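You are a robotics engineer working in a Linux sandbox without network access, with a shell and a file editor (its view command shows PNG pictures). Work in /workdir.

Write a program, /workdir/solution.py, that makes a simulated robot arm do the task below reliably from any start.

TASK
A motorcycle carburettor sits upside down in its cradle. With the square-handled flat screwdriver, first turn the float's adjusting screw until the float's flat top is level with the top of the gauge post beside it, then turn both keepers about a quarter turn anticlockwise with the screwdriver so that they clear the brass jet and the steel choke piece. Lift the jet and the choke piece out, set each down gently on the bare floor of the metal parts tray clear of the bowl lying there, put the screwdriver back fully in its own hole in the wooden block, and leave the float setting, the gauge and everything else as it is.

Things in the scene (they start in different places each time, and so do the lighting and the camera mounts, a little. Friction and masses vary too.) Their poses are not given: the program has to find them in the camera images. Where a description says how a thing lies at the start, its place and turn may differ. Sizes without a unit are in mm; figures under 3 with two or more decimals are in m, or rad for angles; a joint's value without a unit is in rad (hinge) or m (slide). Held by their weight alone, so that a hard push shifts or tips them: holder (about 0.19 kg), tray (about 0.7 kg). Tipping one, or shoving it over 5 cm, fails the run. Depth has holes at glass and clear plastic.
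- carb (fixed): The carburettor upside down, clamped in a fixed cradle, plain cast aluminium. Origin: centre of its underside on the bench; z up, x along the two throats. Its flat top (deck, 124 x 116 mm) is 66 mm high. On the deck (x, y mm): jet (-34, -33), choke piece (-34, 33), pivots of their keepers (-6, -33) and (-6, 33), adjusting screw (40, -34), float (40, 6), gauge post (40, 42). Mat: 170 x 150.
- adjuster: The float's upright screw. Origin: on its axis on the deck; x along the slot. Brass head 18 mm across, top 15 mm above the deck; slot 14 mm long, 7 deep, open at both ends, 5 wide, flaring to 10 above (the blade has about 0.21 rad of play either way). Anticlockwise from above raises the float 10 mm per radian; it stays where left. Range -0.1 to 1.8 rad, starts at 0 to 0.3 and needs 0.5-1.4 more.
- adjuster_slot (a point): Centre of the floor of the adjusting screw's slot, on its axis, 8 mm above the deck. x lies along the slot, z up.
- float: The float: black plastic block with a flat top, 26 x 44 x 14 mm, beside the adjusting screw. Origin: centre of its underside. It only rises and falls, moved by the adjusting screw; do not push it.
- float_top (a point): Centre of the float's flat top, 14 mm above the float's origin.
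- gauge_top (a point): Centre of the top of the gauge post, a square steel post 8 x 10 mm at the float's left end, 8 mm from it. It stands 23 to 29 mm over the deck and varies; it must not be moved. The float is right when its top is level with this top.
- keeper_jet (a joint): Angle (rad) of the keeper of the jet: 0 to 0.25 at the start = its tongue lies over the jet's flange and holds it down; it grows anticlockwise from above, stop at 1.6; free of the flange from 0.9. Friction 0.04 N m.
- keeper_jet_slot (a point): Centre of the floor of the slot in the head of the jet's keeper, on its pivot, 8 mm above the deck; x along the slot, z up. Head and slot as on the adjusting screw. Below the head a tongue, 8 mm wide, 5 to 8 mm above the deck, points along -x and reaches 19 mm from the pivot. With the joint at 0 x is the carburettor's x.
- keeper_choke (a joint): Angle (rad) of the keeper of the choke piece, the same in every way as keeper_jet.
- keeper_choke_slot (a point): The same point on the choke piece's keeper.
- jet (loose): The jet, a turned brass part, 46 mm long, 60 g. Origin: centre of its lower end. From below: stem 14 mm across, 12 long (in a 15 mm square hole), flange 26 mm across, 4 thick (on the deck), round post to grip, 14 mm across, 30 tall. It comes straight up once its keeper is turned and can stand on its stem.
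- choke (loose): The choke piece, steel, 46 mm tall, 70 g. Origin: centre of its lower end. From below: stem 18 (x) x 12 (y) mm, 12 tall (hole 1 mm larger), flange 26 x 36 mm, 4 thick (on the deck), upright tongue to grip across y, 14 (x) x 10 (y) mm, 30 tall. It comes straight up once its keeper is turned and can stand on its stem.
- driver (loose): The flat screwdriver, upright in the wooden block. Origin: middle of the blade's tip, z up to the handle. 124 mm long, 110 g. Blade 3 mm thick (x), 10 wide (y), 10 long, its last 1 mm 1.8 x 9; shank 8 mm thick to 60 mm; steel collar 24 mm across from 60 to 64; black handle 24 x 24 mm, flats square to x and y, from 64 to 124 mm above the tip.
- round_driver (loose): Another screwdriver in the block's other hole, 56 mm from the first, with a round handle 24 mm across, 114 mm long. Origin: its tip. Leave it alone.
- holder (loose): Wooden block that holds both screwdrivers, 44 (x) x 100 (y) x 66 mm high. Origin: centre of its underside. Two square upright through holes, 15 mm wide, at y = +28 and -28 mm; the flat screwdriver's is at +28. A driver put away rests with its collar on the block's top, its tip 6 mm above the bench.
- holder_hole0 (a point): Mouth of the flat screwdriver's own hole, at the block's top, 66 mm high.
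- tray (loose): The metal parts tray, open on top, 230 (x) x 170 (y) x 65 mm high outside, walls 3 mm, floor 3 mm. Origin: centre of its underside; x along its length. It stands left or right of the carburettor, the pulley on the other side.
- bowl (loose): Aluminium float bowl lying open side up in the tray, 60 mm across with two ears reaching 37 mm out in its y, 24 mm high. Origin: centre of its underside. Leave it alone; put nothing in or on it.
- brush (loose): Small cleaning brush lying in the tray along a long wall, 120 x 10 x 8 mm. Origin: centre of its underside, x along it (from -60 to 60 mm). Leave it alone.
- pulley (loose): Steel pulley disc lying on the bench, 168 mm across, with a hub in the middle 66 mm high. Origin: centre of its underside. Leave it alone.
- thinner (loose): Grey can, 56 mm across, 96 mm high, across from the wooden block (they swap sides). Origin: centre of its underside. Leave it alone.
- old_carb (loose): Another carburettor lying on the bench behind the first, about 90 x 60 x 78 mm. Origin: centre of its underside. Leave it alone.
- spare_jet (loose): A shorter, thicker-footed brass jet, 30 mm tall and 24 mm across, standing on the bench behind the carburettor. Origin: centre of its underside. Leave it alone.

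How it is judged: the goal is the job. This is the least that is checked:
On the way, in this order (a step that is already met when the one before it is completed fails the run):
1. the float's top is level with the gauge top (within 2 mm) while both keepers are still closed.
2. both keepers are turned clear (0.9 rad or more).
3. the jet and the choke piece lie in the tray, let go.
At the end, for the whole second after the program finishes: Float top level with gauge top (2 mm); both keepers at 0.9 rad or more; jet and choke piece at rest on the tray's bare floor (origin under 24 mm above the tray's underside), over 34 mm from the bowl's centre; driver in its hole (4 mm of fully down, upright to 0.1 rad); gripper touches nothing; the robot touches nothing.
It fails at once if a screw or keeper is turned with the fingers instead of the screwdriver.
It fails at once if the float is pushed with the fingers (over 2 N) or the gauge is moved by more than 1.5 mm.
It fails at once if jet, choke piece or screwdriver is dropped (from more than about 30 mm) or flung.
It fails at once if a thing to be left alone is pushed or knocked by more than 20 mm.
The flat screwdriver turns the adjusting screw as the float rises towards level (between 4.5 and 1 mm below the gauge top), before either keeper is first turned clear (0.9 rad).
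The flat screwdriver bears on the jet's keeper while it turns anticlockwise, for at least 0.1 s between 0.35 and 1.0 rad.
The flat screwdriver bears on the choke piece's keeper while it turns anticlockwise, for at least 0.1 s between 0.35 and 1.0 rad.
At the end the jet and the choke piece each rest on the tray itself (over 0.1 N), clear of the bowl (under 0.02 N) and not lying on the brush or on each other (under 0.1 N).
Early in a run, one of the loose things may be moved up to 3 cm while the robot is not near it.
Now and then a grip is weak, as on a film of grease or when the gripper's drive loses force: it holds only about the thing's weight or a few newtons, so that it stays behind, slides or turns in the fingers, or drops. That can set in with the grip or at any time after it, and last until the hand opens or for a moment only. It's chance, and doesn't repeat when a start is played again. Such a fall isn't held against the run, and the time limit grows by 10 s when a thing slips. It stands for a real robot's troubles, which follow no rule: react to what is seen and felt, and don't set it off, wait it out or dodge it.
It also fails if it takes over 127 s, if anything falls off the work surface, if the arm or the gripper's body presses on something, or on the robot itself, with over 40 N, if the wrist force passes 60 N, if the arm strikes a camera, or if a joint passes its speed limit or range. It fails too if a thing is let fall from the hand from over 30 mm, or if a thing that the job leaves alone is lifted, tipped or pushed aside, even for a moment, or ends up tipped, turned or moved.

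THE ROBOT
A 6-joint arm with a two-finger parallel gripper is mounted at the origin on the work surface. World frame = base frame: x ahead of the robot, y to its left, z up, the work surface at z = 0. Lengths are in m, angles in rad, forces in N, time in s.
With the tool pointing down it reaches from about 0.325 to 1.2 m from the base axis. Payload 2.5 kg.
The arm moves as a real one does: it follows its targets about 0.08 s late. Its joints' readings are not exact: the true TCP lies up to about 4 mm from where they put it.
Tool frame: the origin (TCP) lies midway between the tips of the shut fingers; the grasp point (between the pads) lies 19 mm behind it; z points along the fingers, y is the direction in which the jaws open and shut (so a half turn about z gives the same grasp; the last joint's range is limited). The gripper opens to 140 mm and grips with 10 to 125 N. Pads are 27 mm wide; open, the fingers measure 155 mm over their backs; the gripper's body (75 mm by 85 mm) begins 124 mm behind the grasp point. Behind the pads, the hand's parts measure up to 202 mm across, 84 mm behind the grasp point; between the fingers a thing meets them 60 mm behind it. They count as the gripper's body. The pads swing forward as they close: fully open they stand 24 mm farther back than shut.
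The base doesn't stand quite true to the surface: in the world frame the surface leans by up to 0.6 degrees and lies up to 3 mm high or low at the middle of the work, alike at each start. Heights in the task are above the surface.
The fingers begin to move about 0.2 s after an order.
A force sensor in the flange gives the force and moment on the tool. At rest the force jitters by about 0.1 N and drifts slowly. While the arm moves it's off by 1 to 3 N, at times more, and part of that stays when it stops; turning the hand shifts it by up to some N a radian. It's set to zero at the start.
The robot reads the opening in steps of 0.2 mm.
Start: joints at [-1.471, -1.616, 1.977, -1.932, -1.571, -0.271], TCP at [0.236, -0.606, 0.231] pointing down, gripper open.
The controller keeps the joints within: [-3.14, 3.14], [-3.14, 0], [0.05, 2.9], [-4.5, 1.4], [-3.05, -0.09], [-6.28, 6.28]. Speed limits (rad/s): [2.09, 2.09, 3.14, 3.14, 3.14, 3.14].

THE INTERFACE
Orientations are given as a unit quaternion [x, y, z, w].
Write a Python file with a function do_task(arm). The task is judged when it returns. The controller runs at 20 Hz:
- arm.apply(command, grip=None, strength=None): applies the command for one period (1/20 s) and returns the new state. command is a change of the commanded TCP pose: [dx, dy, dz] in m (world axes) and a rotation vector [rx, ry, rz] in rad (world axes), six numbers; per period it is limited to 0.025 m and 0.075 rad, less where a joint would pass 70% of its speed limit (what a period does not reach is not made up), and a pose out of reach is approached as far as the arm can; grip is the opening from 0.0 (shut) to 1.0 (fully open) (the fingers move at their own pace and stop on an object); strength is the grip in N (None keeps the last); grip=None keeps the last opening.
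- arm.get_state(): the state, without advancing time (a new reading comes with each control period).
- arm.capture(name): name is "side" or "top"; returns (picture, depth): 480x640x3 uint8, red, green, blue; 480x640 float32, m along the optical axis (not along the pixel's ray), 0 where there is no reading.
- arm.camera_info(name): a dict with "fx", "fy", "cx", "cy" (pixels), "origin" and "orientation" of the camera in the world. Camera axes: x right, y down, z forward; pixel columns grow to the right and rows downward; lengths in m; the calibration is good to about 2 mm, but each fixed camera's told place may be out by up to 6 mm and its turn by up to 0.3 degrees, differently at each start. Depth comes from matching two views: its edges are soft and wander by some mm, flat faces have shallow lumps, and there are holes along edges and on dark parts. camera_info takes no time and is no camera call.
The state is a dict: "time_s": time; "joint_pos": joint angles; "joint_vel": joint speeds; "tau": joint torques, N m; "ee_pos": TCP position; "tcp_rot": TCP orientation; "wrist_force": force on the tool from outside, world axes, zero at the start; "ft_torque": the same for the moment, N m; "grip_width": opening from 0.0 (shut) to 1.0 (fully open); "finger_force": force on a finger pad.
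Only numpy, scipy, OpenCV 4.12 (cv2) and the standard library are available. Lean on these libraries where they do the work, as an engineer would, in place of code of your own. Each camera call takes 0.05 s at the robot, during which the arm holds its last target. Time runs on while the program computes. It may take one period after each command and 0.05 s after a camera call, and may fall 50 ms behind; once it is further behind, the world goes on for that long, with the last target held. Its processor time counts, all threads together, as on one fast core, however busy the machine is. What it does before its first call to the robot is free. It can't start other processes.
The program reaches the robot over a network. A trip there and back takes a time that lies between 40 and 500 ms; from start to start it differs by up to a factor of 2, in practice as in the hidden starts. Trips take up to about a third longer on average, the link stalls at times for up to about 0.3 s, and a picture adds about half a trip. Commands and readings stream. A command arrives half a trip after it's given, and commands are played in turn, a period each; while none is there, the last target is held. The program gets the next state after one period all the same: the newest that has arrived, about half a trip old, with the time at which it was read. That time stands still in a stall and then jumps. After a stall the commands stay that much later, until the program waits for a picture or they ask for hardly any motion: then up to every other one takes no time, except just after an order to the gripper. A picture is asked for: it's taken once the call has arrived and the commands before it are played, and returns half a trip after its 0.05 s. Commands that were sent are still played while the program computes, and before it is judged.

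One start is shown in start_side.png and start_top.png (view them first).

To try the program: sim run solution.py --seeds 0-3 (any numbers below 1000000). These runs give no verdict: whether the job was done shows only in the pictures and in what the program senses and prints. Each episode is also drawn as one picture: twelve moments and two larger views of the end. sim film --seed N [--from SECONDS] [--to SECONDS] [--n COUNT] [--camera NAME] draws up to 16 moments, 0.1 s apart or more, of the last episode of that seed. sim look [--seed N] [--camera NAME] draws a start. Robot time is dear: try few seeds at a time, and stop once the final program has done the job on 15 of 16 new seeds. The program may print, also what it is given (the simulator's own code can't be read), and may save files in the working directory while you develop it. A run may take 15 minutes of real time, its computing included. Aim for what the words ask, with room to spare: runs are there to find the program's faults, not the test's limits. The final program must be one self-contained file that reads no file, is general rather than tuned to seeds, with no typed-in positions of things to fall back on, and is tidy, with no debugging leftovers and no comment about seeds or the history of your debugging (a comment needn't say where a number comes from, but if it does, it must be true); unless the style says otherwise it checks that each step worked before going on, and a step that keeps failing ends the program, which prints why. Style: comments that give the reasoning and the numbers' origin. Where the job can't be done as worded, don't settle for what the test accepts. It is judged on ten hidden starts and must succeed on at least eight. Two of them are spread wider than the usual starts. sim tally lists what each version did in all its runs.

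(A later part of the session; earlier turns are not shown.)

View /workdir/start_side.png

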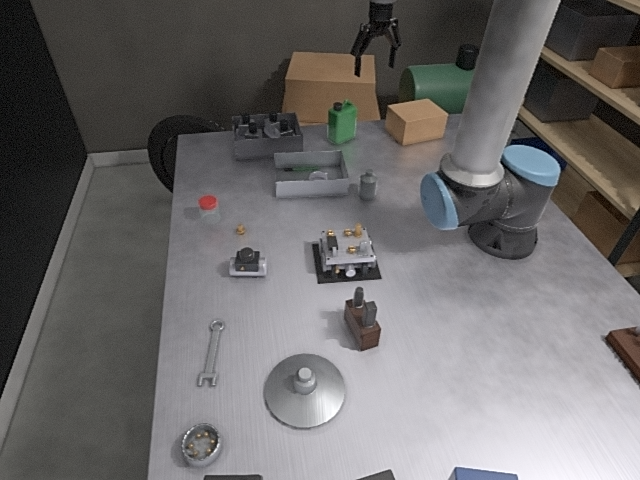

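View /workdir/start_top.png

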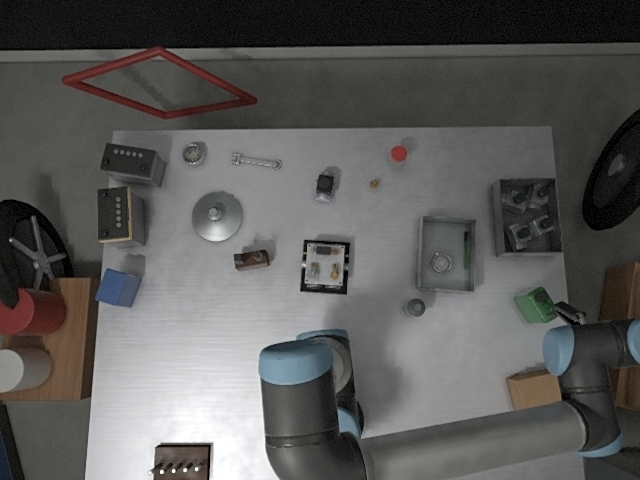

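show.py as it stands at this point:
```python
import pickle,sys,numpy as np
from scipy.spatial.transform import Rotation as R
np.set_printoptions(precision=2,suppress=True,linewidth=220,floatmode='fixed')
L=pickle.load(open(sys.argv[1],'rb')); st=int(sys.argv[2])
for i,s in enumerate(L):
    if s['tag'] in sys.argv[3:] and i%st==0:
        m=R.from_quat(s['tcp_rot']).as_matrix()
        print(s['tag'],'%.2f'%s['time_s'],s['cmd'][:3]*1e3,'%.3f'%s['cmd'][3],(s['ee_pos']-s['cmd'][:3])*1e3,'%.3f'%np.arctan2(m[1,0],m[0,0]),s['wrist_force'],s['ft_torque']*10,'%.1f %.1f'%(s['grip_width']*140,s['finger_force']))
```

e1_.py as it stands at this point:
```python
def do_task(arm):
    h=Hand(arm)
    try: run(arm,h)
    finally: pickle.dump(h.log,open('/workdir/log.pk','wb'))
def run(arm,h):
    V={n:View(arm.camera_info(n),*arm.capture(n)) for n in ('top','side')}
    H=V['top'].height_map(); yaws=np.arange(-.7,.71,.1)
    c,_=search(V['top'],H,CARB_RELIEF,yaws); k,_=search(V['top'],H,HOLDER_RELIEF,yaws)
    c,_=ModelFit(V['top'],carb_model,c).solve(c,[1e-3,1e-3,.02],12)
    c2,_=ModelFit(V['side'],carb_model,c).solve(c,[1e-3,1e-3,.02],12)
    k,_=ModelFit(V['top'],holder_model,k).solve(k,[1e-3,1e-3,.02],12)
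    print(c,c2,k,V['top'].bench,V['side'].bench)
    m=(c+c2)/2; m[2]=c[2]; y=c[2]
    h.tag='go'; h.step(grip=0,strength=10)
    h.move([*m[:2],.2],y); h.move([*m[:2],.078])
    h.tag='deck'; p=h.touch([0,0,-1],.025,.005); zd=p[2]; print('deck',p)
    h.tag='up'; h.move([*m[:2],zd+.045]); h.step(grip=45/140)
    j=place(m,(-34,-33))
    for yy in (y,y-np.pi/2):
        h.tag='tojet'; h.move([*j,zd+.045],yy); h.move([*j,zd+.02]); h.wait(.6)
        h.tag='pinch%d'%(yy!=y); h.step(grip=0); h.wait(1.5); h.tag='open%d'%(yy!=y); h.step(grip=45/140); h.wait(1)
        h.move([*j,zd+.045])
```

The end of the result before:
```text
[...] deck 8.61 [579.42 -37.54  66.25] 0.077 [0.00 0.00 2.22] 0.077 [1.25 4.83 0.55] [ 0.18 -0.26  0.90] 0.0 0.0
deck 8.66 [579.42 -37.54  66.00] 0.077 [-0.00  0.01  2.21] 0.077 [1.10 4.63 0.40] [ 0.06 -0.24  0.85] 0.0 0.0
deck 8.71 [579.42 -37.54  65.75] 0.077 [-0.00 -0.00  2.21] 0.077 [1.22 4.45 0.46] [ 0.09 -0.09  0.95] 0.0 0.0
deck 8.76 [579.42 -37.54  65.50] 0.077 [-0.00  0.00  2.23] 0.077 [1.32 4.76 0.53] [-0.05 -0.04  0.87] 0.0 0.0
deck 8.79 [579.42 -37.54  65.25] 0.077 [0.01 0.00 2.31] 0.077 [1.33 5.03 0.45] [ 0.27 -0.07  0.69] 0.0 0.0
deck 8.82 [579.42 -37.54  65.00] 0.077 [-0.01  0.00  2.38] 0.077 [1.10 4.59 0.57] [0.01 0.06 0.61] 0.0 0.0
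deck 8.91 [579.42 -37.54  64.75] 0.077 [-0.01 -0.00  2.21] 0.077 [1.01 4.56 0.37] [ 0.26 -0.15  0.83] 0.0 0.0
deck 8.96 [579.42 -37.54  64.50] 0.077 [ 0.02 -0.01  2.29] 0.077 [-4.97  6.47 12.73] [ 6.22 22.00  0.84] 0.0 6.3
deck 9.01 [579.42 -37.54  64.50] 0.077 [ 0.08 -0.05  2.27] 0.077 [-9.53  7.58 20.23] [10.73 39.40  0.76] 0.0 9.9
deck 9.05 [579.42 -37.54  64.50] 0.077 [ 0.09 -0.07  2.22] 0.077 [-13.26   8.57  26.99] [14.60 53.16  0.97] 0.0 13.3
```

```bash
cd /workdir; cat > e1_.py <<'E'
def do_task(arm):
    h=Hand(arm)
    try: run(arm,h)
    finally: pickle.dump(h.log,open('/workdir/log.pk','wb'))
def run(arm,h):
    V={n:View(arm.camera_info(n),*arm.capture(n)) for n in ('top','side')}
    H=V['top'].height_map(); yaws=np.arange(-.7,.71,.1)
    c,_=search(V['top'],H,CARB_RELIEF,yaws); k,_=search(V['top'],H,HOLDER_RELIEF,yaws)
    c,_=ModelFit(V['top'],carb_model,c).solve(c,[1e-3,1e-3,.02],12)
    c2,_=ModelFit(V['side'],carb_model,c).solve(c,[1e-3,1e-3,.02],12)
    k,_=ModelFit(V['top'],holder_model,k).solve(k,[1e-3,1e-3,.02],12)
    m=(c+c2)/2; m[2]=c[2]; y=c[2]; zd=.067
    h.tag='go'; h.step(grip=45/140,strength=10)
    j=place(m,(-34,-33)); h.move([*j,.2],y-np.pi/2,speed=.5)
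    for n,(yy,off) in enumerate(((y-np.pi/2,(5,0)),(y-np.pi/2,(-5,0)),(y,(0,5)),(y,(0,-5)))):
        j=place(m,np.add((-34,-33),off))
        h.tag='tojet'; h.move([*j,zd+.045],yy); h.move([*j,zd+.023]); h.wait(.3)
        h.tag='p%d'%n
        for w in np.arange(45,5,-1.5): h.step(grip=w/140)
        h.wait(1); h.tag='o%d'%n; h.step(grip=45/140); h.wait(.5)
        h.move([*j,zd+.045])
E
cat per.py mot.py e1_.py > e1.py; sim run e1.py --seeds 1; python3 show.py log.pk 1 p0 p1 p2 p3 | awk '{print $1,$2,$0}' | sed -E 's/^(p. [0-9.]+) .*\] [-0-9.]+ (\[.*\] \[.*)/\1 \2/'
```

```text
seed 1: ran (23.08 s, 0.33 s of it while the program computed)
  peaks (forces smoothed over 0.04 s; joint_speed as a share of its limit): {'wrist_N': 22.89, 'joint_speed': 0.4}
seed 1 drawn, picture: /workdir/pics/film_22_1.png
1 run
p0 4.52 [-0.40 -0.12 -0.78] [-0.17 -0.07 -0.09] 45.1 0.0
p0 4.57 [-0.36 -0.02 -1.18] [-0.07  0.07 -0.16] 45.1 0.0
p0 4.61 [-0.98 -0.26 -0.29] [-0.24  0.26 -0.18] 45.1 0.0
p0 4.66 [-0.97 -0.53 -0.02] [-0.04 -0.03 -0.39] 45.1 0.0
p0 4.72 [-1.06 -0.15  0.27] [-0.15 -0.23 -0.19] 45.1 0.0
p0 4.77 [-1.00  0.12  0.37] [-0.06 -0.09 -0.10] 45.1 0.0
p0 4.82 [-0.91  0.07  0.37] [-0.01 -0.03 -0.17] 45.1 0.0
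p0 4.87 [-0.77 -0.26  0.47] [-0.16  0.21 -0.20] 45.1 0.0
p0 4.92 [-0.80 -0.21  0.35] [-0.13 -0.06 -0.14] 45.1 0.0
p0 4.96 [-1.17 -0.21  0.52] [-0.17 -0.03 -0.07] 45.1 0.0
p0 5.02 [-1.03 -0.18  0.49] [-0.15  0.02 -0.15] 45.1 0.0
p0 5.07 [-0.99 -0.45  0.60] [-0.21 -0.20 -0.05] 45.1 0.0
p0 5.12 [-0.86 -0.24  0.64] [-0.16  0.21 -0.13] 43.5 0.0
p0 5.17 [-1.07 -0.17  0.36] [-0.07 -0.02 -0.30] 42.2 0.0
p0 5.18 [-1.06 -0.12  0.69] [-0.03  0.12 -0.15] 42.0 0.0
p0 5.27 [-1.08 -0.07  0.59] [-0.05  0.07 -0.29] 39.1 0.0
p0 5.32 [-0.93 -0.30  0.78] [-0.25  0.05 -0.25] 37.6 0.0
p0 5.38 [-1.02 -0.31  0.40] [-0.16 -0.03 -0.20] 36.0 0.0
p0 5.42 [-0.87 -0.19  0.53] [-0.28  0.07 -0.18] 34.7 0.0
p0 5.47 [-1.11 -0.14  0.60] [-0.10  0.18 -0.26] 33.1 0.0
p0 5.52 [-0.89 -0.43  0.67] [-0.18  0.06 -0.07] 31.6 0.0
p0 5.56 [-0.87 -0.30  0.58] [-0.11 -0.04 -0.31] 30.3 0.0
p0 5.59 [-0.92 -0.21  0.50] [-0.17 -0.17 -0.16] 29.4 0.0
p0 5.66 [-1.20 -0.20  0.76] [-0.10  0.11 -0.12] 27.2 0.0
p0 5.70 [-0.92 -0.27  0.54] [ 0.02  0.07 -0.11] 26.1 0.0
p0 5.75 [-0.95 -0.14  0.54] [-0.15  0.09 -0.15] 24.5 0.0
p0 5.82 [-0.99 -0.23  0.52] [ 0.05 -0.02 -0.46] 22.5 0.0
p0 5.87 [-1.05 -0.18  0.77] [-0.02  1.07 -0.23] 21.2 0.1
p0 5.92 [-1.76 -0.49  1.20] [-0.49  2.69 -0.08] 19.7 0.4
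p0 5.96 [-2.29 -0.22  2.01] [-0.49  4.87 -0.39] 18.3 0.7
p0 6.01 [-2.26 -0.15  2.04] [-0.49  4.40 -0.39] 16.8 0.7
p0 6.07 [-2.94 -0.29  2.79] [-0.76  6.72 -0.38] 15.2 1.0
p0 6.11 [-5.51 -0.46  6.17] [-1.91 16.31 -0.70] 13.9 4.5
p0 6.17 [-6.89 -0.81  6.43] [-2.04 20.88 -0.84] 13.3 10.3
p0 6.22 [-6.57 -0.46  6.41] [-2.18 20.13 -0.71] 13.3 10.2
p0 6.26 [-6.80 -0.48  6.15] [-1.98 20.26 -0.77] 13.3 10.2
p0 6.32 [-6.78 -0.69  6.13] [-2.17 20.17 -0.77] 13.3 10.2
p0 6.36 [-6.57 -0.51  6.26] [-1.95 19.94 -0.79] 13.3 10.2
p0 6.42 [-6.55 -0.48  6.40] [-2.14 20.00 -0.69] 13.3 10.2
p0 6.47 [-6.70 -0.43  6.23] [-2.06 20.04 -0.52] 13.3 10.2
p0 6.52 [-6.87 -0.66  6.32] [-1.98 20.01 -0.84] 13.3 10.2
p0 6.57 [-6.63 -0.49  6.25] [-2.03 20.15 -0.75] 13.3 10.2
p0 6.62 [-6.78 -0.63  6.35] [-2.09 20.08 -0.79] 13.3 10.2
p0 6.67 [-6.78 -0.63  6.55] [-2.06 20.24 -0.90] 13.3 10.2
p0 6.71 [-6.78 -0.47  6.33] [-2.16 20.09 -0.93] 13.3 10.2
p0 6.76 [-6.76 -0.44  6.39] [-2.20 20.00 -0.69] 13.3 10.2
p0 6.78 [-6.67 -0.66  6.26] [-2.02 20.23 -0.63] 13.3 10.2
p1 8.52 [-1.26 -0.11 -0.79] [-0.03 -0.07 -0.27] 45.1 0.0
p1 8.55 [-1.09  0.03 -0.55] [-0.06 -0.03 -0.13] 45.1 0.0
p1 8.62 [-0.82 -0.01 -0.26] [-0.09  0.24 -0.18] 45.1 0.0
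p1 8.67 [-1.19 -0.07  0.11] [-0.01 -0.03 -0.19] 45.1 0.0
p1 8.72 [-1.11 -0.18  0.15] [-0.18 -0.02 -0.14] 45.1 0.0
p1 8.77 [-0.81 -0.26  0.41] [-0.20  0.09 -0.14] 45.1 0.0
p1 8.79 [-0.97  0.11  0.34] [-0.01  0.11 -0.31] 45.1 0.0
p1 8.86 [-1.19 -0.17  0.28] [-0.09  0.35 -0.23] 45.1 0.0
p1 8.92 [-1.23 -0.03  0.32] [-0.00  0.09 -0.24] 45.1 0.0
p1 8.97 [-1.04 -0.14  0.45] [-0.08  0.10 -0.18] 45.1 0.0
p1 9.02 [-1.05 -0.06  0.33] [-0.05 -0.03 -0.27] 45.1 0.0
p1 9.05 [-1.09 -0.11  0.36] [ 0.02 -0.11 -0.10] 45.1 0.0
p1 9.12 [-1.04 -0.16  0.37] [-0.17  0.09 -0.06] 43.5 0.0
p1 9.17 [-1.25 -0.28  0.27] [-0.16  0.22 -0.33] 42.2 0.0
p1 9.20 [-1.11 -0.03  0.27] [-0.19  0.07 -0.20] 40.9 0.0
p1 9.27 [-0.92  0.00  0.40] [-0.12  0.19 -0.25] 39.1 0.0
p1 9.32 [-1.22  0.01  0.32] [ 0.01  0.03 -0.18] 37.6 0.0
p1 9.37 [-0.93 -0.15  0.43] [-0.22  0.05 -0.18] 36.2 0.0
p1 9.41 [-1.04 -0.00  0.62] [-0.06  0.18 -0.30] 34.7 0.0
p1 9.45 [-1.11 -0.19  0.49] [-0.16 -0.08 -0.07] 33.6 0.0
p1 9.52 [-1.08 -0.04  0.46] [-0.09  0.26 -0.04] 31.6 0.0
p1 9.57 [-0.99 -0.26  0.40] [-0.10  0.03 -0.14] 30.1 0.0
p1 9.58 [-1.21 -0.16  0.29] [-0.09  0.11 -0.21] 30.1 0.0
p1 9.68 [-0.97  0.07  0.42] [-0.17  0.03 -0.19] 27.2 0.0
p1 9.72 [-0.85 -0.17  0.41] [-0.08 -0.28 -0.09] 25.6 0.1
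p1 9.76 [-0.23 -0.06  1.67] [ 0.22 -3.94  0.10] 24.3 0.6
p1 9.82 [ 0.05 -0.01  2.01] [ 0.24 -5.15 -0.08] 22.8 0.7
p1 9.87 [ 2.24 -0.18  2.44] [  0.83 -12.40   0.08] 21.2 1.7
p1 9.91 [4.78 0.24 2.10] [  1.90 -22.60   0.42] 19.9 3.2
p1 9.96 [7.89 0.33 0.89] [  3.00 -32.96   0.55] 18.3 4.6
p1 10.01 [11.12  0.78 -0.34] [  4.05 -43.35   0.94] 17.0 6.0
p1 10.07 [13.63  1.22 -1.79] [  5.55 -51.43   1.15] 15.5 7.1
p1 10.12 [16.67  1.33 -2.84] [  6.66 -62.70   1.59] 13.9 8.7
p1 10.17 [17.29  1.44 -3.10] [  6.83 -65.03   1.68] 13.3 9.6
p1 10.22 [17.19  1.52 -2.94] [  6.98 -63.95   1.79] 13.3 9.6
p1 10.26 [17.03  1.63 -2.77] [  7.01 -63.73   1.72] 13.3 9.6
p1 10.32 [16.97  1.39 -2.59] [  6.96 -63.64   1.62] 13.3 9.6
p1 10.37 [16.83  1.47 -2.71] [  6.80 -63.50   1.74] 13.3 9.6
p1 10.42 [17.07  1.66 -2.72] [  7.05 -63.62   1.75] 13.3 9.6
p1 10.46 [16.87  1.59 -2.66] [  7.03 -63.41   1.77] 13.3 9.6
p1 10.49 [16.78  1.43 -2.75] [  6.92 -63.63   1.64] 13.3 9.6
p1 10.57 [16.83  1.39 -2.56] [  7.01 -63.39   1.87] 13.3 9.6
p1 10.61 [16.94  1.55 -2.65] [  7.02 -63.56   1.92] 13.3 9.6
p1 10.67 [16.93  1.56 -2.44] [  7.02 -63.45   1.70] 13.3 9.6
p1 10.72 [16.83  1.45 -2.67] [  6.88 -63.46   1.79] 13.3 9.6
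p1 10.76 [16.76  1.42 -2.68] [  7.05 -63.49   1.67] 13.3 9.6
p1 10.82 [16.99  1.51 -2.64] [  7.02 -63.70   1.66] 13.3 9.6
p2 14.27 [ 1.30  4.39 -0.73] [ 0.26 -0.25  0.81] 45.1 0.0
p2 14.29 [ 0.93  5.07 -0.62] [ 0.22 -0.06  0.96] 45.1 0.0
p2 14.36 [ 0.90  4.58 -0.59] [0.18 0.11 0.65] 45.1 0.0
p2 14.40 [ 1.04  4.65 -0.12] [0.15 0.05 0.77] 45.1 0.0
p2 14.46 [ 1.05  4.74 -0.31] [ 0.10 -0.18  0.72] 45.1 0.0
p2 14.52 [ 1.01  4.73 -0.01] [0.20 0.14 0.50] 45.1 0.0
p2 14.56 [1.11 4.85 0.01] [0.34 0.11 0.77] 45.1 0.0
p2 14.61 [0.99 4.75 0.09] [ 0.10 -0.01  0.87] 45.1 0.0
p2 14.67 [1.23 4.73 0.00] [ 0.28 -0.06  0.79] 45.1 0.0
p2 14.71 [ 1.20  4.74 -0.09] [ 0.34 -0.02  0.83] 45.1 0.0
p2 14.75 [ 1.28  4.58 -0.02] [ 0.21 -0.25  0.70] 45.1 0.0
p2 14.82 [ 1.11  4.56 -0.07] [0.27 0.02 0.84] 45.1 0.0
p2 14.87 [ 1.00  4.73 -0.11] [0.10 0.05 0.90] 43.8 0.0
p2 14.92 [1.07 4.70 0.09] [-0.66 -0.30  0.95] 42.2 0.1
p2 14.97 [1.11 3.30 1.47] [-4.92 -0.41  0.81] 40.7 0.7
p2 15.00 [1.41 3.52 1.08] [-2.67 -0.20  0.76] 39.6 0.4
p2 15.07 [1.43 2.11 2.71] [-8.97 -1.00  0.59] 37.8 1.3
p2 15.11 [ 1.60 -0.59  5.09] [-16.49  -1.56   0.55] 36.5 2.3
p2 15.17 [ 1.66 -1.53  5.99] [-21.26  -1.97   0.51] 34.7 3.1
p2 15.22 [ 1.90 -2.92  6.90] [-27.26  -2.83   0.59] 33.4 4.0
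p2 15.26 [ 2.41 -4.99  8.46] [-35.28  -3.28   0.53] 32.0 5.1
p2 15.32 [ 2.64 -5.96  9.02] [-39.53  -4.01   0.39] 30.3 5.8
p2 15.37 [ 3.20 -8.33 10.81] [-46.31  -5.65   0.45] 29.0 6.9
p2 15.42 [ 3.63 -9.82 11.71] [-52.49  -6.96   0.32] 27.4 7.8
p2 15.46 [  3.77 -12.35  13.15] [-60.82  -8.15   0.27] 26.1 9.1
p2 15.52 [  4.04 -13.42  13.28] [-65.82  -9.07   0.38] 24.5 9.9
p2 15.57 [  3.74 -13.93  13.03] [-67.70  -8.88   0.22] 23.9 10.3
p2 15.62 [  3.72 -13.99  12.98] [-67.56  -8.82   0.10] 23.6 10.3
p2 15.65 [  3.72 -14.01  12.88] [-67.44  -8.97   0.00] 23.6 10.3
p2 15.72 [  3.83 -13.94  12.90] [-67.52  -8.90   0.23] 23.6 10.3
p2 15.76 [  3.61 -13.94  12.91] [-67.60  -8.79   0.47] 23.6 10.3
p2 15.81 [  3.71 -13.76  13.09] [-67.54  -8.88   0.07] 23.4 10.3
p2 15.87 [  3.63 -14.10  12.91] [-67.48  -8.80   0.10] 23.4 10.3
p2 15.91 [  3.58 -13.66  12.94] [-67.62  -8.69   0.20] 23.4 10.3
p2 15.96 [  3.40 -13.96  13.07] [-67.60  -8.94   0.10] 23.4 10.3
p2 16.01 [  3.53 -14.04  13.03] [-67.66  -8.81   0.35] 23.4 10.3
p2 16.06 [  3.70 -14.06  12.83] [-67.53  -8.85   0.20] 23.4 10.3
p2 16.12 [  3.53 -13.92  12.90] [-67.49  -8.73   0.06] 23.4 10.3
p2 16.15 [  3.78 -13.89  13.00] [-67.63  -8.64   0.24] 23.4 10.3
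p2 16.22 [  3.63 -14.18  13.05] [-67.61  -8.73   0.08] 23.4 10.3
p2 16.26 [  3.57 -14.04  13.08] [-67.46  -9.02   0.19] 23.4 10.3
p2 16.31 [  3.52 -14.03  12.99] [-67.61  -8.98   0.14] 23.4 10.3
p2 16.37 [  3.52 -14.08  13.02] [-67.53  -8.91   0.25] 23.4 10.3
p2 16.42 [  3.69 -13.86  12.88] [-67.59  -8.89   0.26] 23.4 10.3
p2 16.47 [  3.62 -13.94  13.11] [-67.48  -8.83   0.31] 23.4 10.3
p2 16.52 [  3.44 -14.00  12.91] [-67.55  -8.70   0.09] 23.4 10.3
p2 16.56 [  3.55 -13.98  12.74] [-67.59  -8.78   0.31] 23.4 10.3
p3 18.27 [ 1.82  4.63 -0.86] [ 0.09 -0.33  0.85] 45.1 0.0
p3 18.32 [ 1.61  4.49 -1.21] [ 0.25 -0.17  0.73] 45.1 0.0
p3 18.37 [ 1.41  4.63 -0.24] [0.28 0.04 0.95] 45.1 0.0
p3 18.41 [1.41 4.51 0.25] [ 0.14 -0.22  0.82] 45.1 0.0
p3 18.47 [1.13 4.50 0.59] [ 0.11 -0.33  0.78] 45.1 0.0
p3 18.52 [1.17 4.70 0.48] [ 0.10 -0.13  0.68] 45.1 0.0
p3 18.57 [1.00 4.70 0.60] [ 0.26 -0.02  0.76] 45.1 0.0
p3 18.62 [1.39 4.85 0.25] [ 0.05 -0.24  0.51] 45.1 0.0
p3 18.68 [1.14 4.60 0.14] [ 0.15 -0.16  0.81] 45.1 0.0
p3 18.72 [1.24 4.75 0.35] [ 0.15 -0.10  0.71] 45.1 0.0
p3 18.77 [1.33 4.89 0.42] [ 0.07 -0.27  0.61] 45.1 0.0
p3 18.82 [1.07 4.59 0.29] [0.22 0.01 0.85] 45.1 0.0
p3 18.87 [1.29 4.50 0.36] [ 0.02 -0.23  0.82] 43.5 0.0
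p3 18.92 [1.09 4.48 0.33] [ 0.28 -0.13  0.79] 42.2 0.0
p3 18.97 [1.21 4.54 0.30] [ 0.14 -0.12  0.80] 40.7 0.0
p3 19.00 [1.20 4.62 0.27] [ 0.09 -0.13  0.83] 39.6 0.0
p3 19.07 [1.24 4.61 0.41] [ 0.29 -0.42  0.87] 37.6 0.0
p3 19.11 [0.95 4.41 0.35] [ 0.16 -0.35  0.85] 36.2 0.0
p3 19.17 [1.11 4.51 0.36] [ 0.09 -0.05  0.79] 34.7 0.0
p3 19.21 [1.13 4.64 0.18] [0.19 0.04 0.71] 33.4 0.0
p3 19.26 [1.07 4.36 0.27] [ 0.16 -0.07  0.80] 31.8 0.0
p3 19.31 [1.36 4.41 0.39] [ 0.21 -0.25  0.79] 30.3 0.0
p3 19.36 [1.05 4.63 0.27] [ 0.09 -0.06  0.77] 28.7 0.0
p3 19.43 [1.20 4.58 0.37] [ 0.31 -0.19  0.78] 27.2 0.0
p3 19.46 [1.31 4.58 0.32] [ 0.29 -0.10  0.62] 25.9 0.0
p3 19.52 [1.18 4.41 0.34] [ 0.21 -0.05  0.88] 24.1 0.0
p3 19.57 [1.22 4.56 0.52] [ 0.32 -0.10  0.68] 22.5 0.0
p3 19.62 [1.11 3.25 1.82] [-4.82 -0.47  0.58] 21.2 0.7
p3 19.67 [0.97 3.27 1.96] [-5.21 -0.48  0.66] 19.7 0.8
p3 19.72 [0.92 2.71 2.54] [-7.25 -1.00  0.96] 18.1 1.1
p3 19.77 [1.60 0.48 3.70] [-13.64  -1.71   0.81] 16.8 2.0
p3 19.81 [ 2.05 -1.67  5.14] [-20.46  -3.14   0.61] 15.5 3.0
p3 19.87 [ 2.46 -2.43  4.75] [-24.22  -3.66   0.73] 13.9 4.8
p3 19.92 [ 2.05 -2.89  4.40] [-26.49  -2.74   0.77] 13.0 10.2
p3 19.97 [ 2.12 -2.59  4.40] [-26.24  -2.97   0.65] 13.0 10.2
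p3 20.01 [ 2.05 -2.63  4.32] [-26.12  -2.69   0.68] 13.0 10.2
p3 20.07 [ 1.97 -2.95  4.33] [-26.22  -2.94   0.51] 13.0 10.2
p3 20.12 [ 1.94 -2.66  4.45] [-26.32  -2.96   0.55] 13.0 10.2
p3 20.17 [ 1.92 -2.74  4.17] [-26.31  -2.66   0.65] 13.0 10.2
p3 20.22 [ 1.98 -2.65  4.37] [-26.31  -2.94   0.56] 13.0 10.2
p3 20.23 [ 2.08 -2.65  4.23] [-26.30  -2.91   0.68] 13.0 10.2
p3 20.32 [ 1.95 -2.73  4.33] [-26.17  -2.84   0.58] 13.0 10.2
p3 20.37 [ 2.07 -2.96  4.34] [-26.13  -2.47   0.50] 13.0 10.2
p3 20.41 [ 2.13 -2.84  4.34] [-26.10  -2.62   0.58] 13.0 10.2
p3 20.47 [ 1.94 -2.87  4.38] [-26.11  -2.87   0.58] 13.0 10.2
p3 20.52 [ 1.87 -2.75  4.27] [-26.30  -3.00   0.54] 13.0 10.2
p3 20.57 [ 1.99 -2.93  4.30] [-26.14  -2.88   0.51] 13.0 10.2
```

```bash
cd /workdir; cat >> mot.py <<'E'
    def settle(self):
        for _ in range(40):
            if np.linalg.norm(self.state['ee_pos']-self.pos)<.3e-3: break
            self.step()
    def pinch(self):
        self.settle(); n=len(self.log)
        for w in np.r_[np.arange(56,10,-2.),[10]*20]:
            self.step(grip=w/140)
            L=self.log[n:]
            if len(L)>8:
                t0=np.mean([s['ft_torque'] for s in L[2:8]],0); t=self.state['ft_torque']-t0
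                f=np.array([-t[1],t[0]])/.33; ax=np.array([np.sin(self.yaw),-np.cos(self.yaw)])
                if abs(f@ax)>1.5 or self.state['finger_force']>3: break
        T=np.array([s['ft_torque']-t0 for s in L]); F=np.c_[-T[:,1],T[:,0]]/.33@ax; W=np.array([s['grip_width']*140 for s in L])
        i=np.nonzero(abs(F)<.3)[0][-1]
        w=(W[i]+W[min(i+1,len(W)-1)])/2
        off=np.sign(F[-1])*max(w-14,0)/2
        print('pinch',np.round(W[-6:],1),np.round(F[-6:],2),off)
        self.step(grip=56/140); self.wait(.3)
        return off*ax*MM
E
cat > e1_.py <<'E'
def do_task(arm):
    h=Hand(arm)
    try: run(arm,h)
    finally: pickle.dump(h.log,open('/workdir/log.pk','wb'))
def run(arm,h):
    V={n:View(arm.camera_info(n),*arm.capture(n)) for n in ('top','side')}
    H=V['top'].height_map(); yaws=np.arange(-.7,.71,.1)
    c,_=search(V['top'],H,CARB_RELIEF,yaws); k,_=search(V['top'],H,HOLDER_RELIEF,yaws)
    c,_=ModelFit(V['top'],carb_model,c).solve(c,[1e-3,1e-3,.02],12)
    c2,_=ModelFit(V['side'],carb_model,c).solve(c,[1e-3,1e-3,.02],12)
    k,_=ModelFit(V['top'],holder_model,k).solve(k,[1e-3,1e-3,.02],12)
    m=(c+c2)/2; m[2]=c[2]; y=c[2]; zd=.067
    h.tag='go'; h.step(grip=56/140,strength=10)
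    j=place(m,(-34,-33)); h.move([*j,.2],y,speed=.6)
    for yy in (y,y+np.pi/2):
        j=place(m,(-34,-33))
        h.tag='tojet'; h.move([*j,zd+.045],yy); h.move([*j,zd+.023]); h.tag='pinch'
        m[:2]+=h.pinch()
        h.move([*j,zd+.045])
    k[:2]+=m[:2]-c[:2]; d=place(k,(0,28))
    slope=(V['top'].bench+V['side'].bench)[:2]/2; zb=zd-.066+slope@(d-m[:2]); print(slope,zb,m-c,m-c2)
    h.tag='todrv'; h.move([*j,.17]); h.move([*d,.17],k[2]+np.pi/2,speed=.5); h.move([*d,zb+.082]); h.settle()
    h.tag='grasp'; 
    for w in np.arange(56,10,-3.): h.step(grip=w/140,strength=20)
    h.step(grip=0); h.wait(.8)
    h.tag='lift'; h.move([*d,zb+.082+.12]); h.wait(.7)
    z0=zb+.082-.006-zb+zd # tcp z at deck contact
    h.tag='car'; p=place(m,(15,0)); h.move([*p,.21],y); h.move([*p,z0+.004])
    h.tag='deck'; q=h.touch([0,0,-1],.008,.002,hold=.6); print('deck',q,z0); z0=q[2]
    for _ in range(16): h.step(h.pos+[0,0,1e-4])
    h.wait(.5)
    h.tag='g'; h.move([*p,z0+.04]); p=place(m,(40,42)); h.move([*p,z0+.04]); h.move([*p,z0+.0305])
    for r in range(2):
        h.tag='gauge'; q=h.touch([0,0,-1],.009,.0012,hold=0,lim=2); print('gauge',q[2]-z0); g=(q[2]-z0)/MM
        h.move(q+[0,0,.001])
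    h.tag='g'; h.move([*p,z0+.04]); p=place(m,(40,-34)); h.move([*p,z0+.04],y+.15); h.move([*p,z0+.017])
    h.tag='ins'; q=h.touch([0,0,-1],.0083,.004,hold=0,lim=6); print('ins',q)
    h.wait(.5)
    h.tag='turn'; h.step(strength=60)
    end=y+(g-15)/10+.21
    while h.yaw<end: h.step(yaw=min(end,h.yaw+.025))
    h.wait(.7)
    h.tag='back'; h.move(h.pos,h.yaw-.2); h.move([*p,z0+.05]); h.wait(.7)
    pickle.dump((arm.camera_info('side'),arm.capture('side'),c2,V['side'].bench),open('/workdir/after.pk','wb'))
    h.step(strength=20);p=place(m,(15,0)); h.move([*p,z0+.05],y); h.move([*p,z0+.002])
    h.tag='deck2'; q=h.touch([0,0,-1],.008,.004,hold=.6); print('deck',q,z0); z0=q[2]
    for _ in range(16): h.step(h.pos+[0,0,2e-4])
    h.wait(.5)
E
cat per.py mot.py e1_.py > e1.py; sim run e1.py --seeds 1; python3 show.py log.pk 2 grasp lift deck gauge ins turn back deck2| sed -E 's/ +/ /g' > o.txt; wc o.txt; grep -E '^(grasp|lift|deck|deck2) ' o.txt
```

```bash
cd /workdir; grep -E '^(gauge|ins|turn|back) ' o.txt
```

```text
seed 1: stopped at 17.67 s: the force at the wrist passed 60 N (17.67 s, 0.29 s of it while the program computed)
  peaks (forces smoothed over 0.04 s; joint_speed as a share of its limit): {'wrist_N': 61.6, 'joint_speed': 0.4}
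  printed:
    pinch [9.9 9.9 9.9 9.9 9.9 9.9] [ 0.03  0.05  0.01  0.01  0.05 -0.02] -0.0
    pinch [9.9 9.9 9.9 9.9 9.9 9.9] [-0.03 -0.04  0.03 -0.06  0.   -0.05] -0.0
    [-0.00442072  0.00591295] 0.0008215065157965153 [ 0.00138317 -0.0010681   0.        ] [-0.00138317  0.0010681   0.01679814]
seed 1 drawn, picture: /workdir/pics/film_23_1.png
1 run
0 0 0 o.txt
```

```bash
cd /workdir; python3 show.py log.pk 6 go tojet pinch todrv | cut -c1-150
```

View /workdir/pics/film_23_1.png

```text
go 1.27 [ 235.53 -605.84  231.21] -1.200 [ 0.00 -0.00  0.01] -1.200 [-0.04  0.02  0.10] [ 0.00  0.07 -0.12] 139.9 0.0
go 1.58 [ 282.57 -576.81  228.73] -1.099 [-47.04 -29.03   2.49] -1.200 [-0.10 -0.07  0.17] [-0.06  0.03 -0.04] 139.9 0.0
go 1.88 [ 392.23 -482.26  222.09] -0.827 [-137.51 -112.49    8.12] -1.159 [-1.57 -0.31  0.76] [-1.61  1.85  0.02] 115.6 0.0
go 2.18 [ 493.93 -330.93  213.38] -0.471 [-155.02 -202.93   12.15] -0.966 [-0.21 -0.53 -0.19] [-3.06  2.07  0.05] 55.9 0.0
go 2.48 [ 541.32 -177.43  205.39] -0.144 [-104.91 -247.25   13.31] -0.643 [ 2.65  1.40 -0.36] [-0.94 -1.14  0.40] 55.9 0.0
go 2.77 [548.29 -85.19 200.63] 0.051 [ -50.50 -207.91   11.00] -0.299 [1.68 2.85 1.12] [-0.16 -1.22  0.56] 55.9 0.0
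tojet 3.07 [548.05 -73.05 184.81] 0.077 [-28.20 -95.89  20.42] -0.033 [ 1.22  5.30 -0.21] [ 2.49 -0.77  0.54] 55.9 0.0
tojet 3.39 [548.05 -73.05 118.98] 0.077 [-27.20 -44.73  82.55] 0.076 [1.27 5.00 1.83] [ 0.99 -0.01  0.78] 55.9 0.0
tojet 3.69 [548.05 -73.05  95.50] 0.077 [-27.08 -44.39  53.21] 0.077 [ 0.96  4.19 -1.20] [ 0.24 -0.02  0.73] 55.9 0.0
pinch 3.98 [548.05 -73.05  90.00] 0.077 [-27.42 -44.21  22.17] 0.077 [0.86 4.77 0.65] [0.16 0.03 0.93] 55.9 0.0
pinch 4.28 [548.05 -73.05  90.00] 0.077 [-27.56 -44.13   2.53] 0.077 [ 1.42  4.65 -0.28] [ 0.25 -0.17  0.72] 55.9 0.0
pinch 4.58 [548.05 -73.05  90.00] 0.077 [-27.33 -44.26   2.52] 0.077 [1.10 4.77 0.04] [ 0.26 -0.01  0.94] 55.9 0.0
pinch 4.88 [548.05 -73.05  90.00] 0.077 [-27.33 -44.26   2.51] 0.077 [ 1.00  4.68 -0.31] [ 0.20 -0.00  0.80] 55.9 0.0
pinch 5.17 [548.05 -73.05  90.00] 0.077 [-27.33 -44.26   2.52] 0.077 [ 0.97  4.76 -0.25] [ 0.28 -0.14  0.66] 55.9 0.0
pinch 5.48 [548.05 -73.05  90.00] 0.077 [-27.33 -44.26   2.53] 0.077 [ 1.01  4.90 -0.20] [ 0.22 -0.13  0.74] 55.9 0.0
pinch 5.77 [548.05 -73.05  90.00] 0.077 [-27.33 -44.26   2.51] 0.077 [ 0.78  4.75 -0.10] [ 0.28 -0.06  0.94] 55.9 0.0
pinch 6.08 [548.05 -73.05  90.00] 0.077 [-27.33 -44.25   2.52] 0.077 [1.03 4.56 0.09] [ 0.04 -0.06  0.69] 55.9 0.0
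pinch 6.38 [548.05 -73.05  90.00] 0.077 [-27.33 -44.26   2.52] 0.077 [ 0.87  4.72 -0.10] [ 0.33 -0.06  0.78] 55.9 0.0
pinch 6.68 [548.05 -73.05  90.00] 0.077 [-27.33 -44.25   2.51] 0.077 [ 0.94  4.63 -0.18] [ 0.40 -0.10  0.65] 44.2 0.0
pinch 6.98 [548.05 -73.05  90.00] 0.077 [-27.33 -44.25   2.52] 0.077 [ 0.98  4.62 -0.15] [ 0.21 -0.14  0.86] 32.3 0.0
pinch 7.27 [548.05 -73.05  90.00] 0.077 [-27.32 -44.27   2.53] 0.077 [1.12 4.63 0.08] [ 0.10 -0.05  0.78] 20.6 0.0
pinch 7.58 [548.05 -73.05  90.00] 0.077 [-27.34 -44.25   2.51] 0.077 [1.10 4.57 0.07] [ 0.18 -0.10  0.56] 9.9 0.0
pinch 7.88 [548.05 -73.05  90.00] 0.077 [-27.32 -44.26   2.52] 0.077 [ 1.13  4.62 -0.01] [0.04 0.08 0.74] 9.9 0.0
pinch 8.18 [548.05 -73.05  90.00] 0.077 [-27.34 -44.26   2.52] 0.077 [1.01 4.80 0.20] [ 0.32 -0.39  1.10] 9.9 0.0
pinch 8.48 [548.05 -73.05 106.50] 0.077 [-27.34 -44.25 -13.99] 0.077 [ 1.09  4.57 -0.01] [ 0.24 -0.38  0.61] 9.9 0.0
tojet 8.78 [548.05 -73.05 112.00] 0.117 [-27.59 -44.11 -16.74] 0.077 [ 1.54  5.13 -1.61] [0.40 0.14 0.97] 55.9 0.0
tojet 9.07 [548.05 -73.05 112.00] 0.318 [-27.08 -44.39   2.48] 0.081 [1.65 4.64 0.04] [0.27 0.09 0.69] 55.9 0.0
tojet 9.38 [548.05 -73.05 112.00] 0.644 [-27.32 -44.27   2.53] 0.206 [ 0.60  4.93 -0.44] [ 0.32 -0.04  0.90] 55.9 0.0
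tojet 9.68 [548.05 -73.05 112.00] 1.019 [-27.32 -44.26   2.52] 0.479 [ 1.13  5.77 -0.06] [ 0.14 -0.22  0.95] 55.9 0.0
tojet 9.97 [548.05 -73.05 112.00] 1.359 [-27.33 -44.26   2.52] 0.830 [-0.77  6.83 -0.58] [0.20 0.05 0.87] 55.9 0.0
tojet 10.28 [548.05 -73.05 112.00] 1.585 [-27.33 -44.25   2.52] 1.197 [-1.52  6.39  0.07] [0.45 0.10 0.92] 55.9 0.0
tojet 10.59 [548.05 -73.05 110.53] 1.648 [-27.33 -44.26   3.99] 1.500 [-2.40  6.93 -0.43] [0.20 0.08 0.72] 55.9 0.0
pinch 10.88 [548.05 -73.05  90.00] 1.648 [-27.34 -44.27  24.51] 1.636 [-2.69  6.90 -0.14] [0.15 0.05 0.65] 55.9 0.0
pinch 11.18 [548.05 -73.05  90.00] 1.648 [-27.30 -44.28   7.91] 1.648 [-3.48  7.11 -0.50] [0.30 0.03 0.79] 55.9 0.0
pinch 11.48 [548.05 -73.05  90.00] 1.648 [-27.34 -44.26   2.50] 1.648 [-3.23  6.60  0.34] [0.35 0.21 0.72] 55.9 0.0
pinch 11.79 [548.05 -73.05  90.00] 1.648 [-27.33 -44.26   2.52] 1.648 [-3.20  6.55  0.09] [0.29 0.13 0.62] 55.9 0.0
pinch 12.08 [548.05 -73.05  90.00] 1.648 [-27.33 -44.26   2.52] 1.648 [-3.12  6.43  0.10] [0.47 0.13 0.77] 55.9 0.0
pinch 12.38 [548.05 -73.05  90.00] 1.648 [-27.33 -44.25   2.52] 1.648 [-3.18  6.50  0.10] [0.29 0.28 0.68] 55.9 0.0
pinch 12.68 [548.05 -73.05  90.00] 1.648 [-27.32 -44.26   2.53] 1.648 [-3.03  6.69  0.28] [0.49 0.00 0.84] 55.9 0.0
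pinch 12.98 [548.05 -73.05  90.00] 1.648 [-27.35 -44.24   2.49] 1.648 [-3.14  6.64  0.10] [0.27 0.14 0.83] 55.9 0.0
pinch 13.29 [548.05 -73.05  90.00] 1.648 [-27.33 -44.26   2.52] 1.648 [-3.34  6.67  0.32] [0.28 0.08 0.77] 55.9 0.0
pinch 13.58 [548.05 -73.05  90.00] 1.648 [-27.33 -44.26   2.52] 1.648 [-3.44  6.56  0.29] [0.30 0.29 0.82] 50.2 0.0
pinch 13.88 [548.05 -73.05  90.00] 1.648 [-27.32 -44.25   2.52] 1.648 [-3.22  6.62  0.23] [0.41 0.30 0.81] 38.2 0.0
pinch 14.18 [548.05 -73.05  90.00] 1.648 [-27.34 -44.26   2.51] 1.648 [-3.01  6.58  0.42] [0.35 0.12 0.83] 26.3 0.0
pinch 14.47 [548.05 -73.05  90.00] 1.648 [-27.33 -44.26   2.52] 1.648 [-3.23  6.73  0.13] [0.32 0.26 0.84] 14.4 0.0
pinch 14.77 [548.05 -73.05  90.00] 1.648 [-27.32 -44.26   2.52] 1.648 [-3.14  6.77  0.29] [0.28 0.19 0.60] 9.9 0.0
pinch 15.08 [548.05 -73.05  90.00] 1.648 [-27.33 -44.27   2.52] 1.648 [-3.25  6.59  0.26] [0.58 0.12 0.84] 9.9 0.0
pinch 15.38 [548.05 -73.05  91.47] 1.648 [-27.33 -44.25   1.03] 1.648 [-3.11  6.62  0.28] [0.25 0.13 0.76] 9.9 0.0
todrv 15.67 [548.05 -73.05 113.75] 1.648 [-27.32 -44.26 -21.22] 1.648 [-3.30  6.62  0.15] [0.27 0.10 0.62] 36.5 0.0
todrv 15.97 [548.05 -73.05 163.22] 1.648 [-27.34 -44.24 -54.86] 1.648 [-3.79  6.42  0.72] [0.21 0.34 0.87] 55.9 0.0
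todrv 16.27 [530.27 -94.72 170.00] 1.627 [ -9.79 -22.47 -31.59] 1.648 [-3.00  7.81 -0.89] [0.37 0.25 0.92] 55.9 0.0
todrv 16.58 [ 457.68 -162.61  170.00] 1.552 [60.87 41.98  2.67] 1.645 [-2.00  8.79  0.09] [ 2.98 -1.84  0.78] 55.9 0.0
todrv 16.88 [ 413.34 -191.89  170.00] 1.510 [56.53 18.39  2.60] 1.592 [-2.93  6.89 -0.52] [ 0.26 -0.69  0.87] 55.9 0.0
todrv 17.18 [ 413.34 -191.89  120.21] 1.510 [-15.08 -37.07  52.45] 1.521 [-4.47  6.66 -0.44] [-1.70  2.45  1.20] 55.9 0.0
todrv 17.48 [ 413.34 -191.89   82.82] 1.510 [-26.97 -44.81  72.52] 1.510 [-2.44  7.14  1.26] [0.67 0.27 0.76] 55.9 0.0
```

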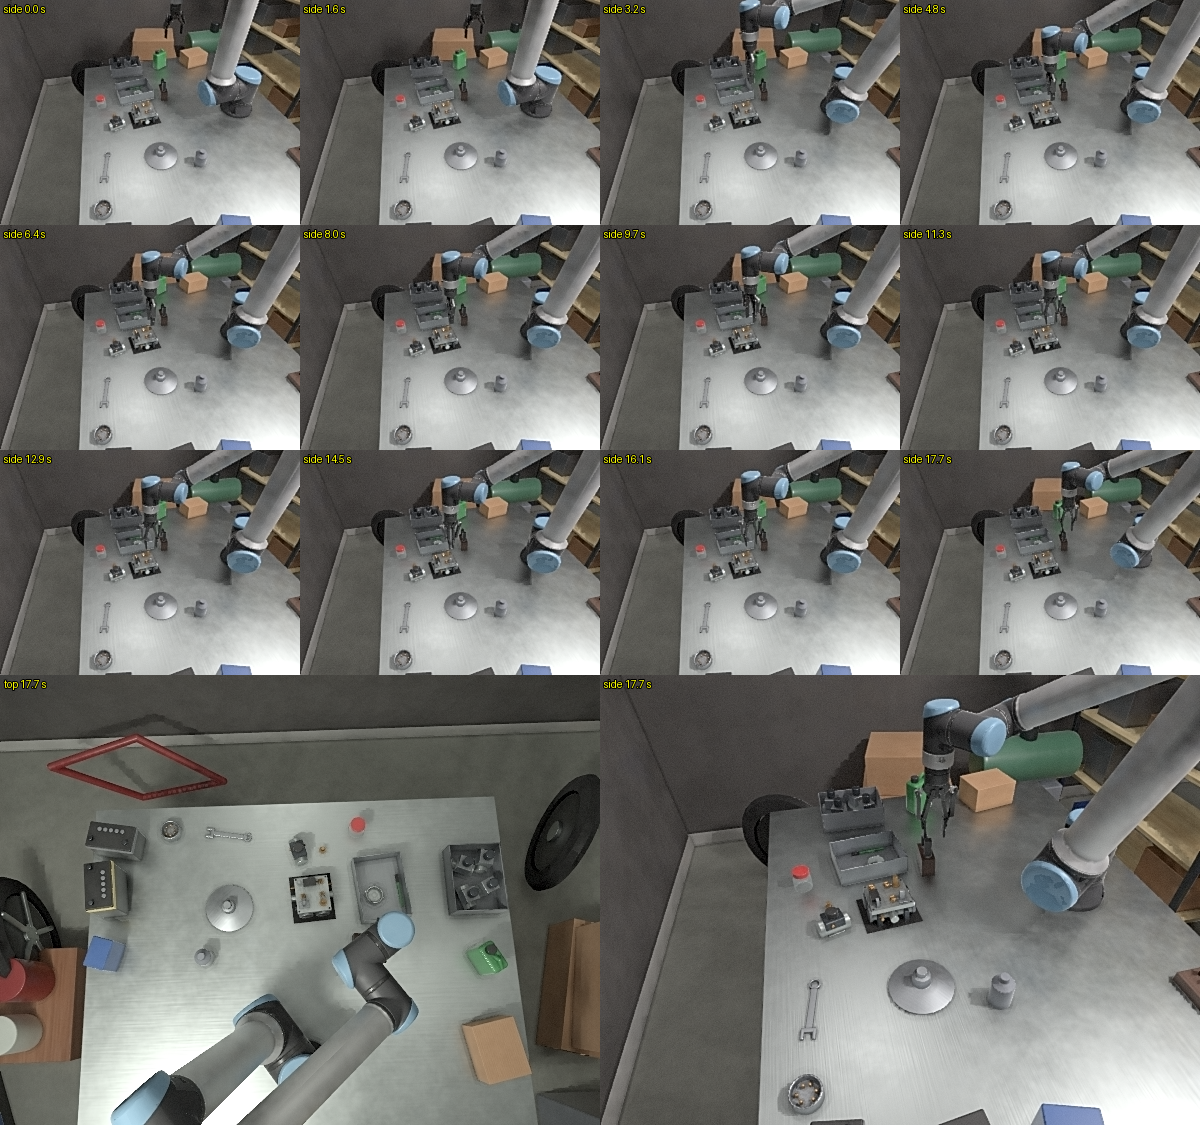

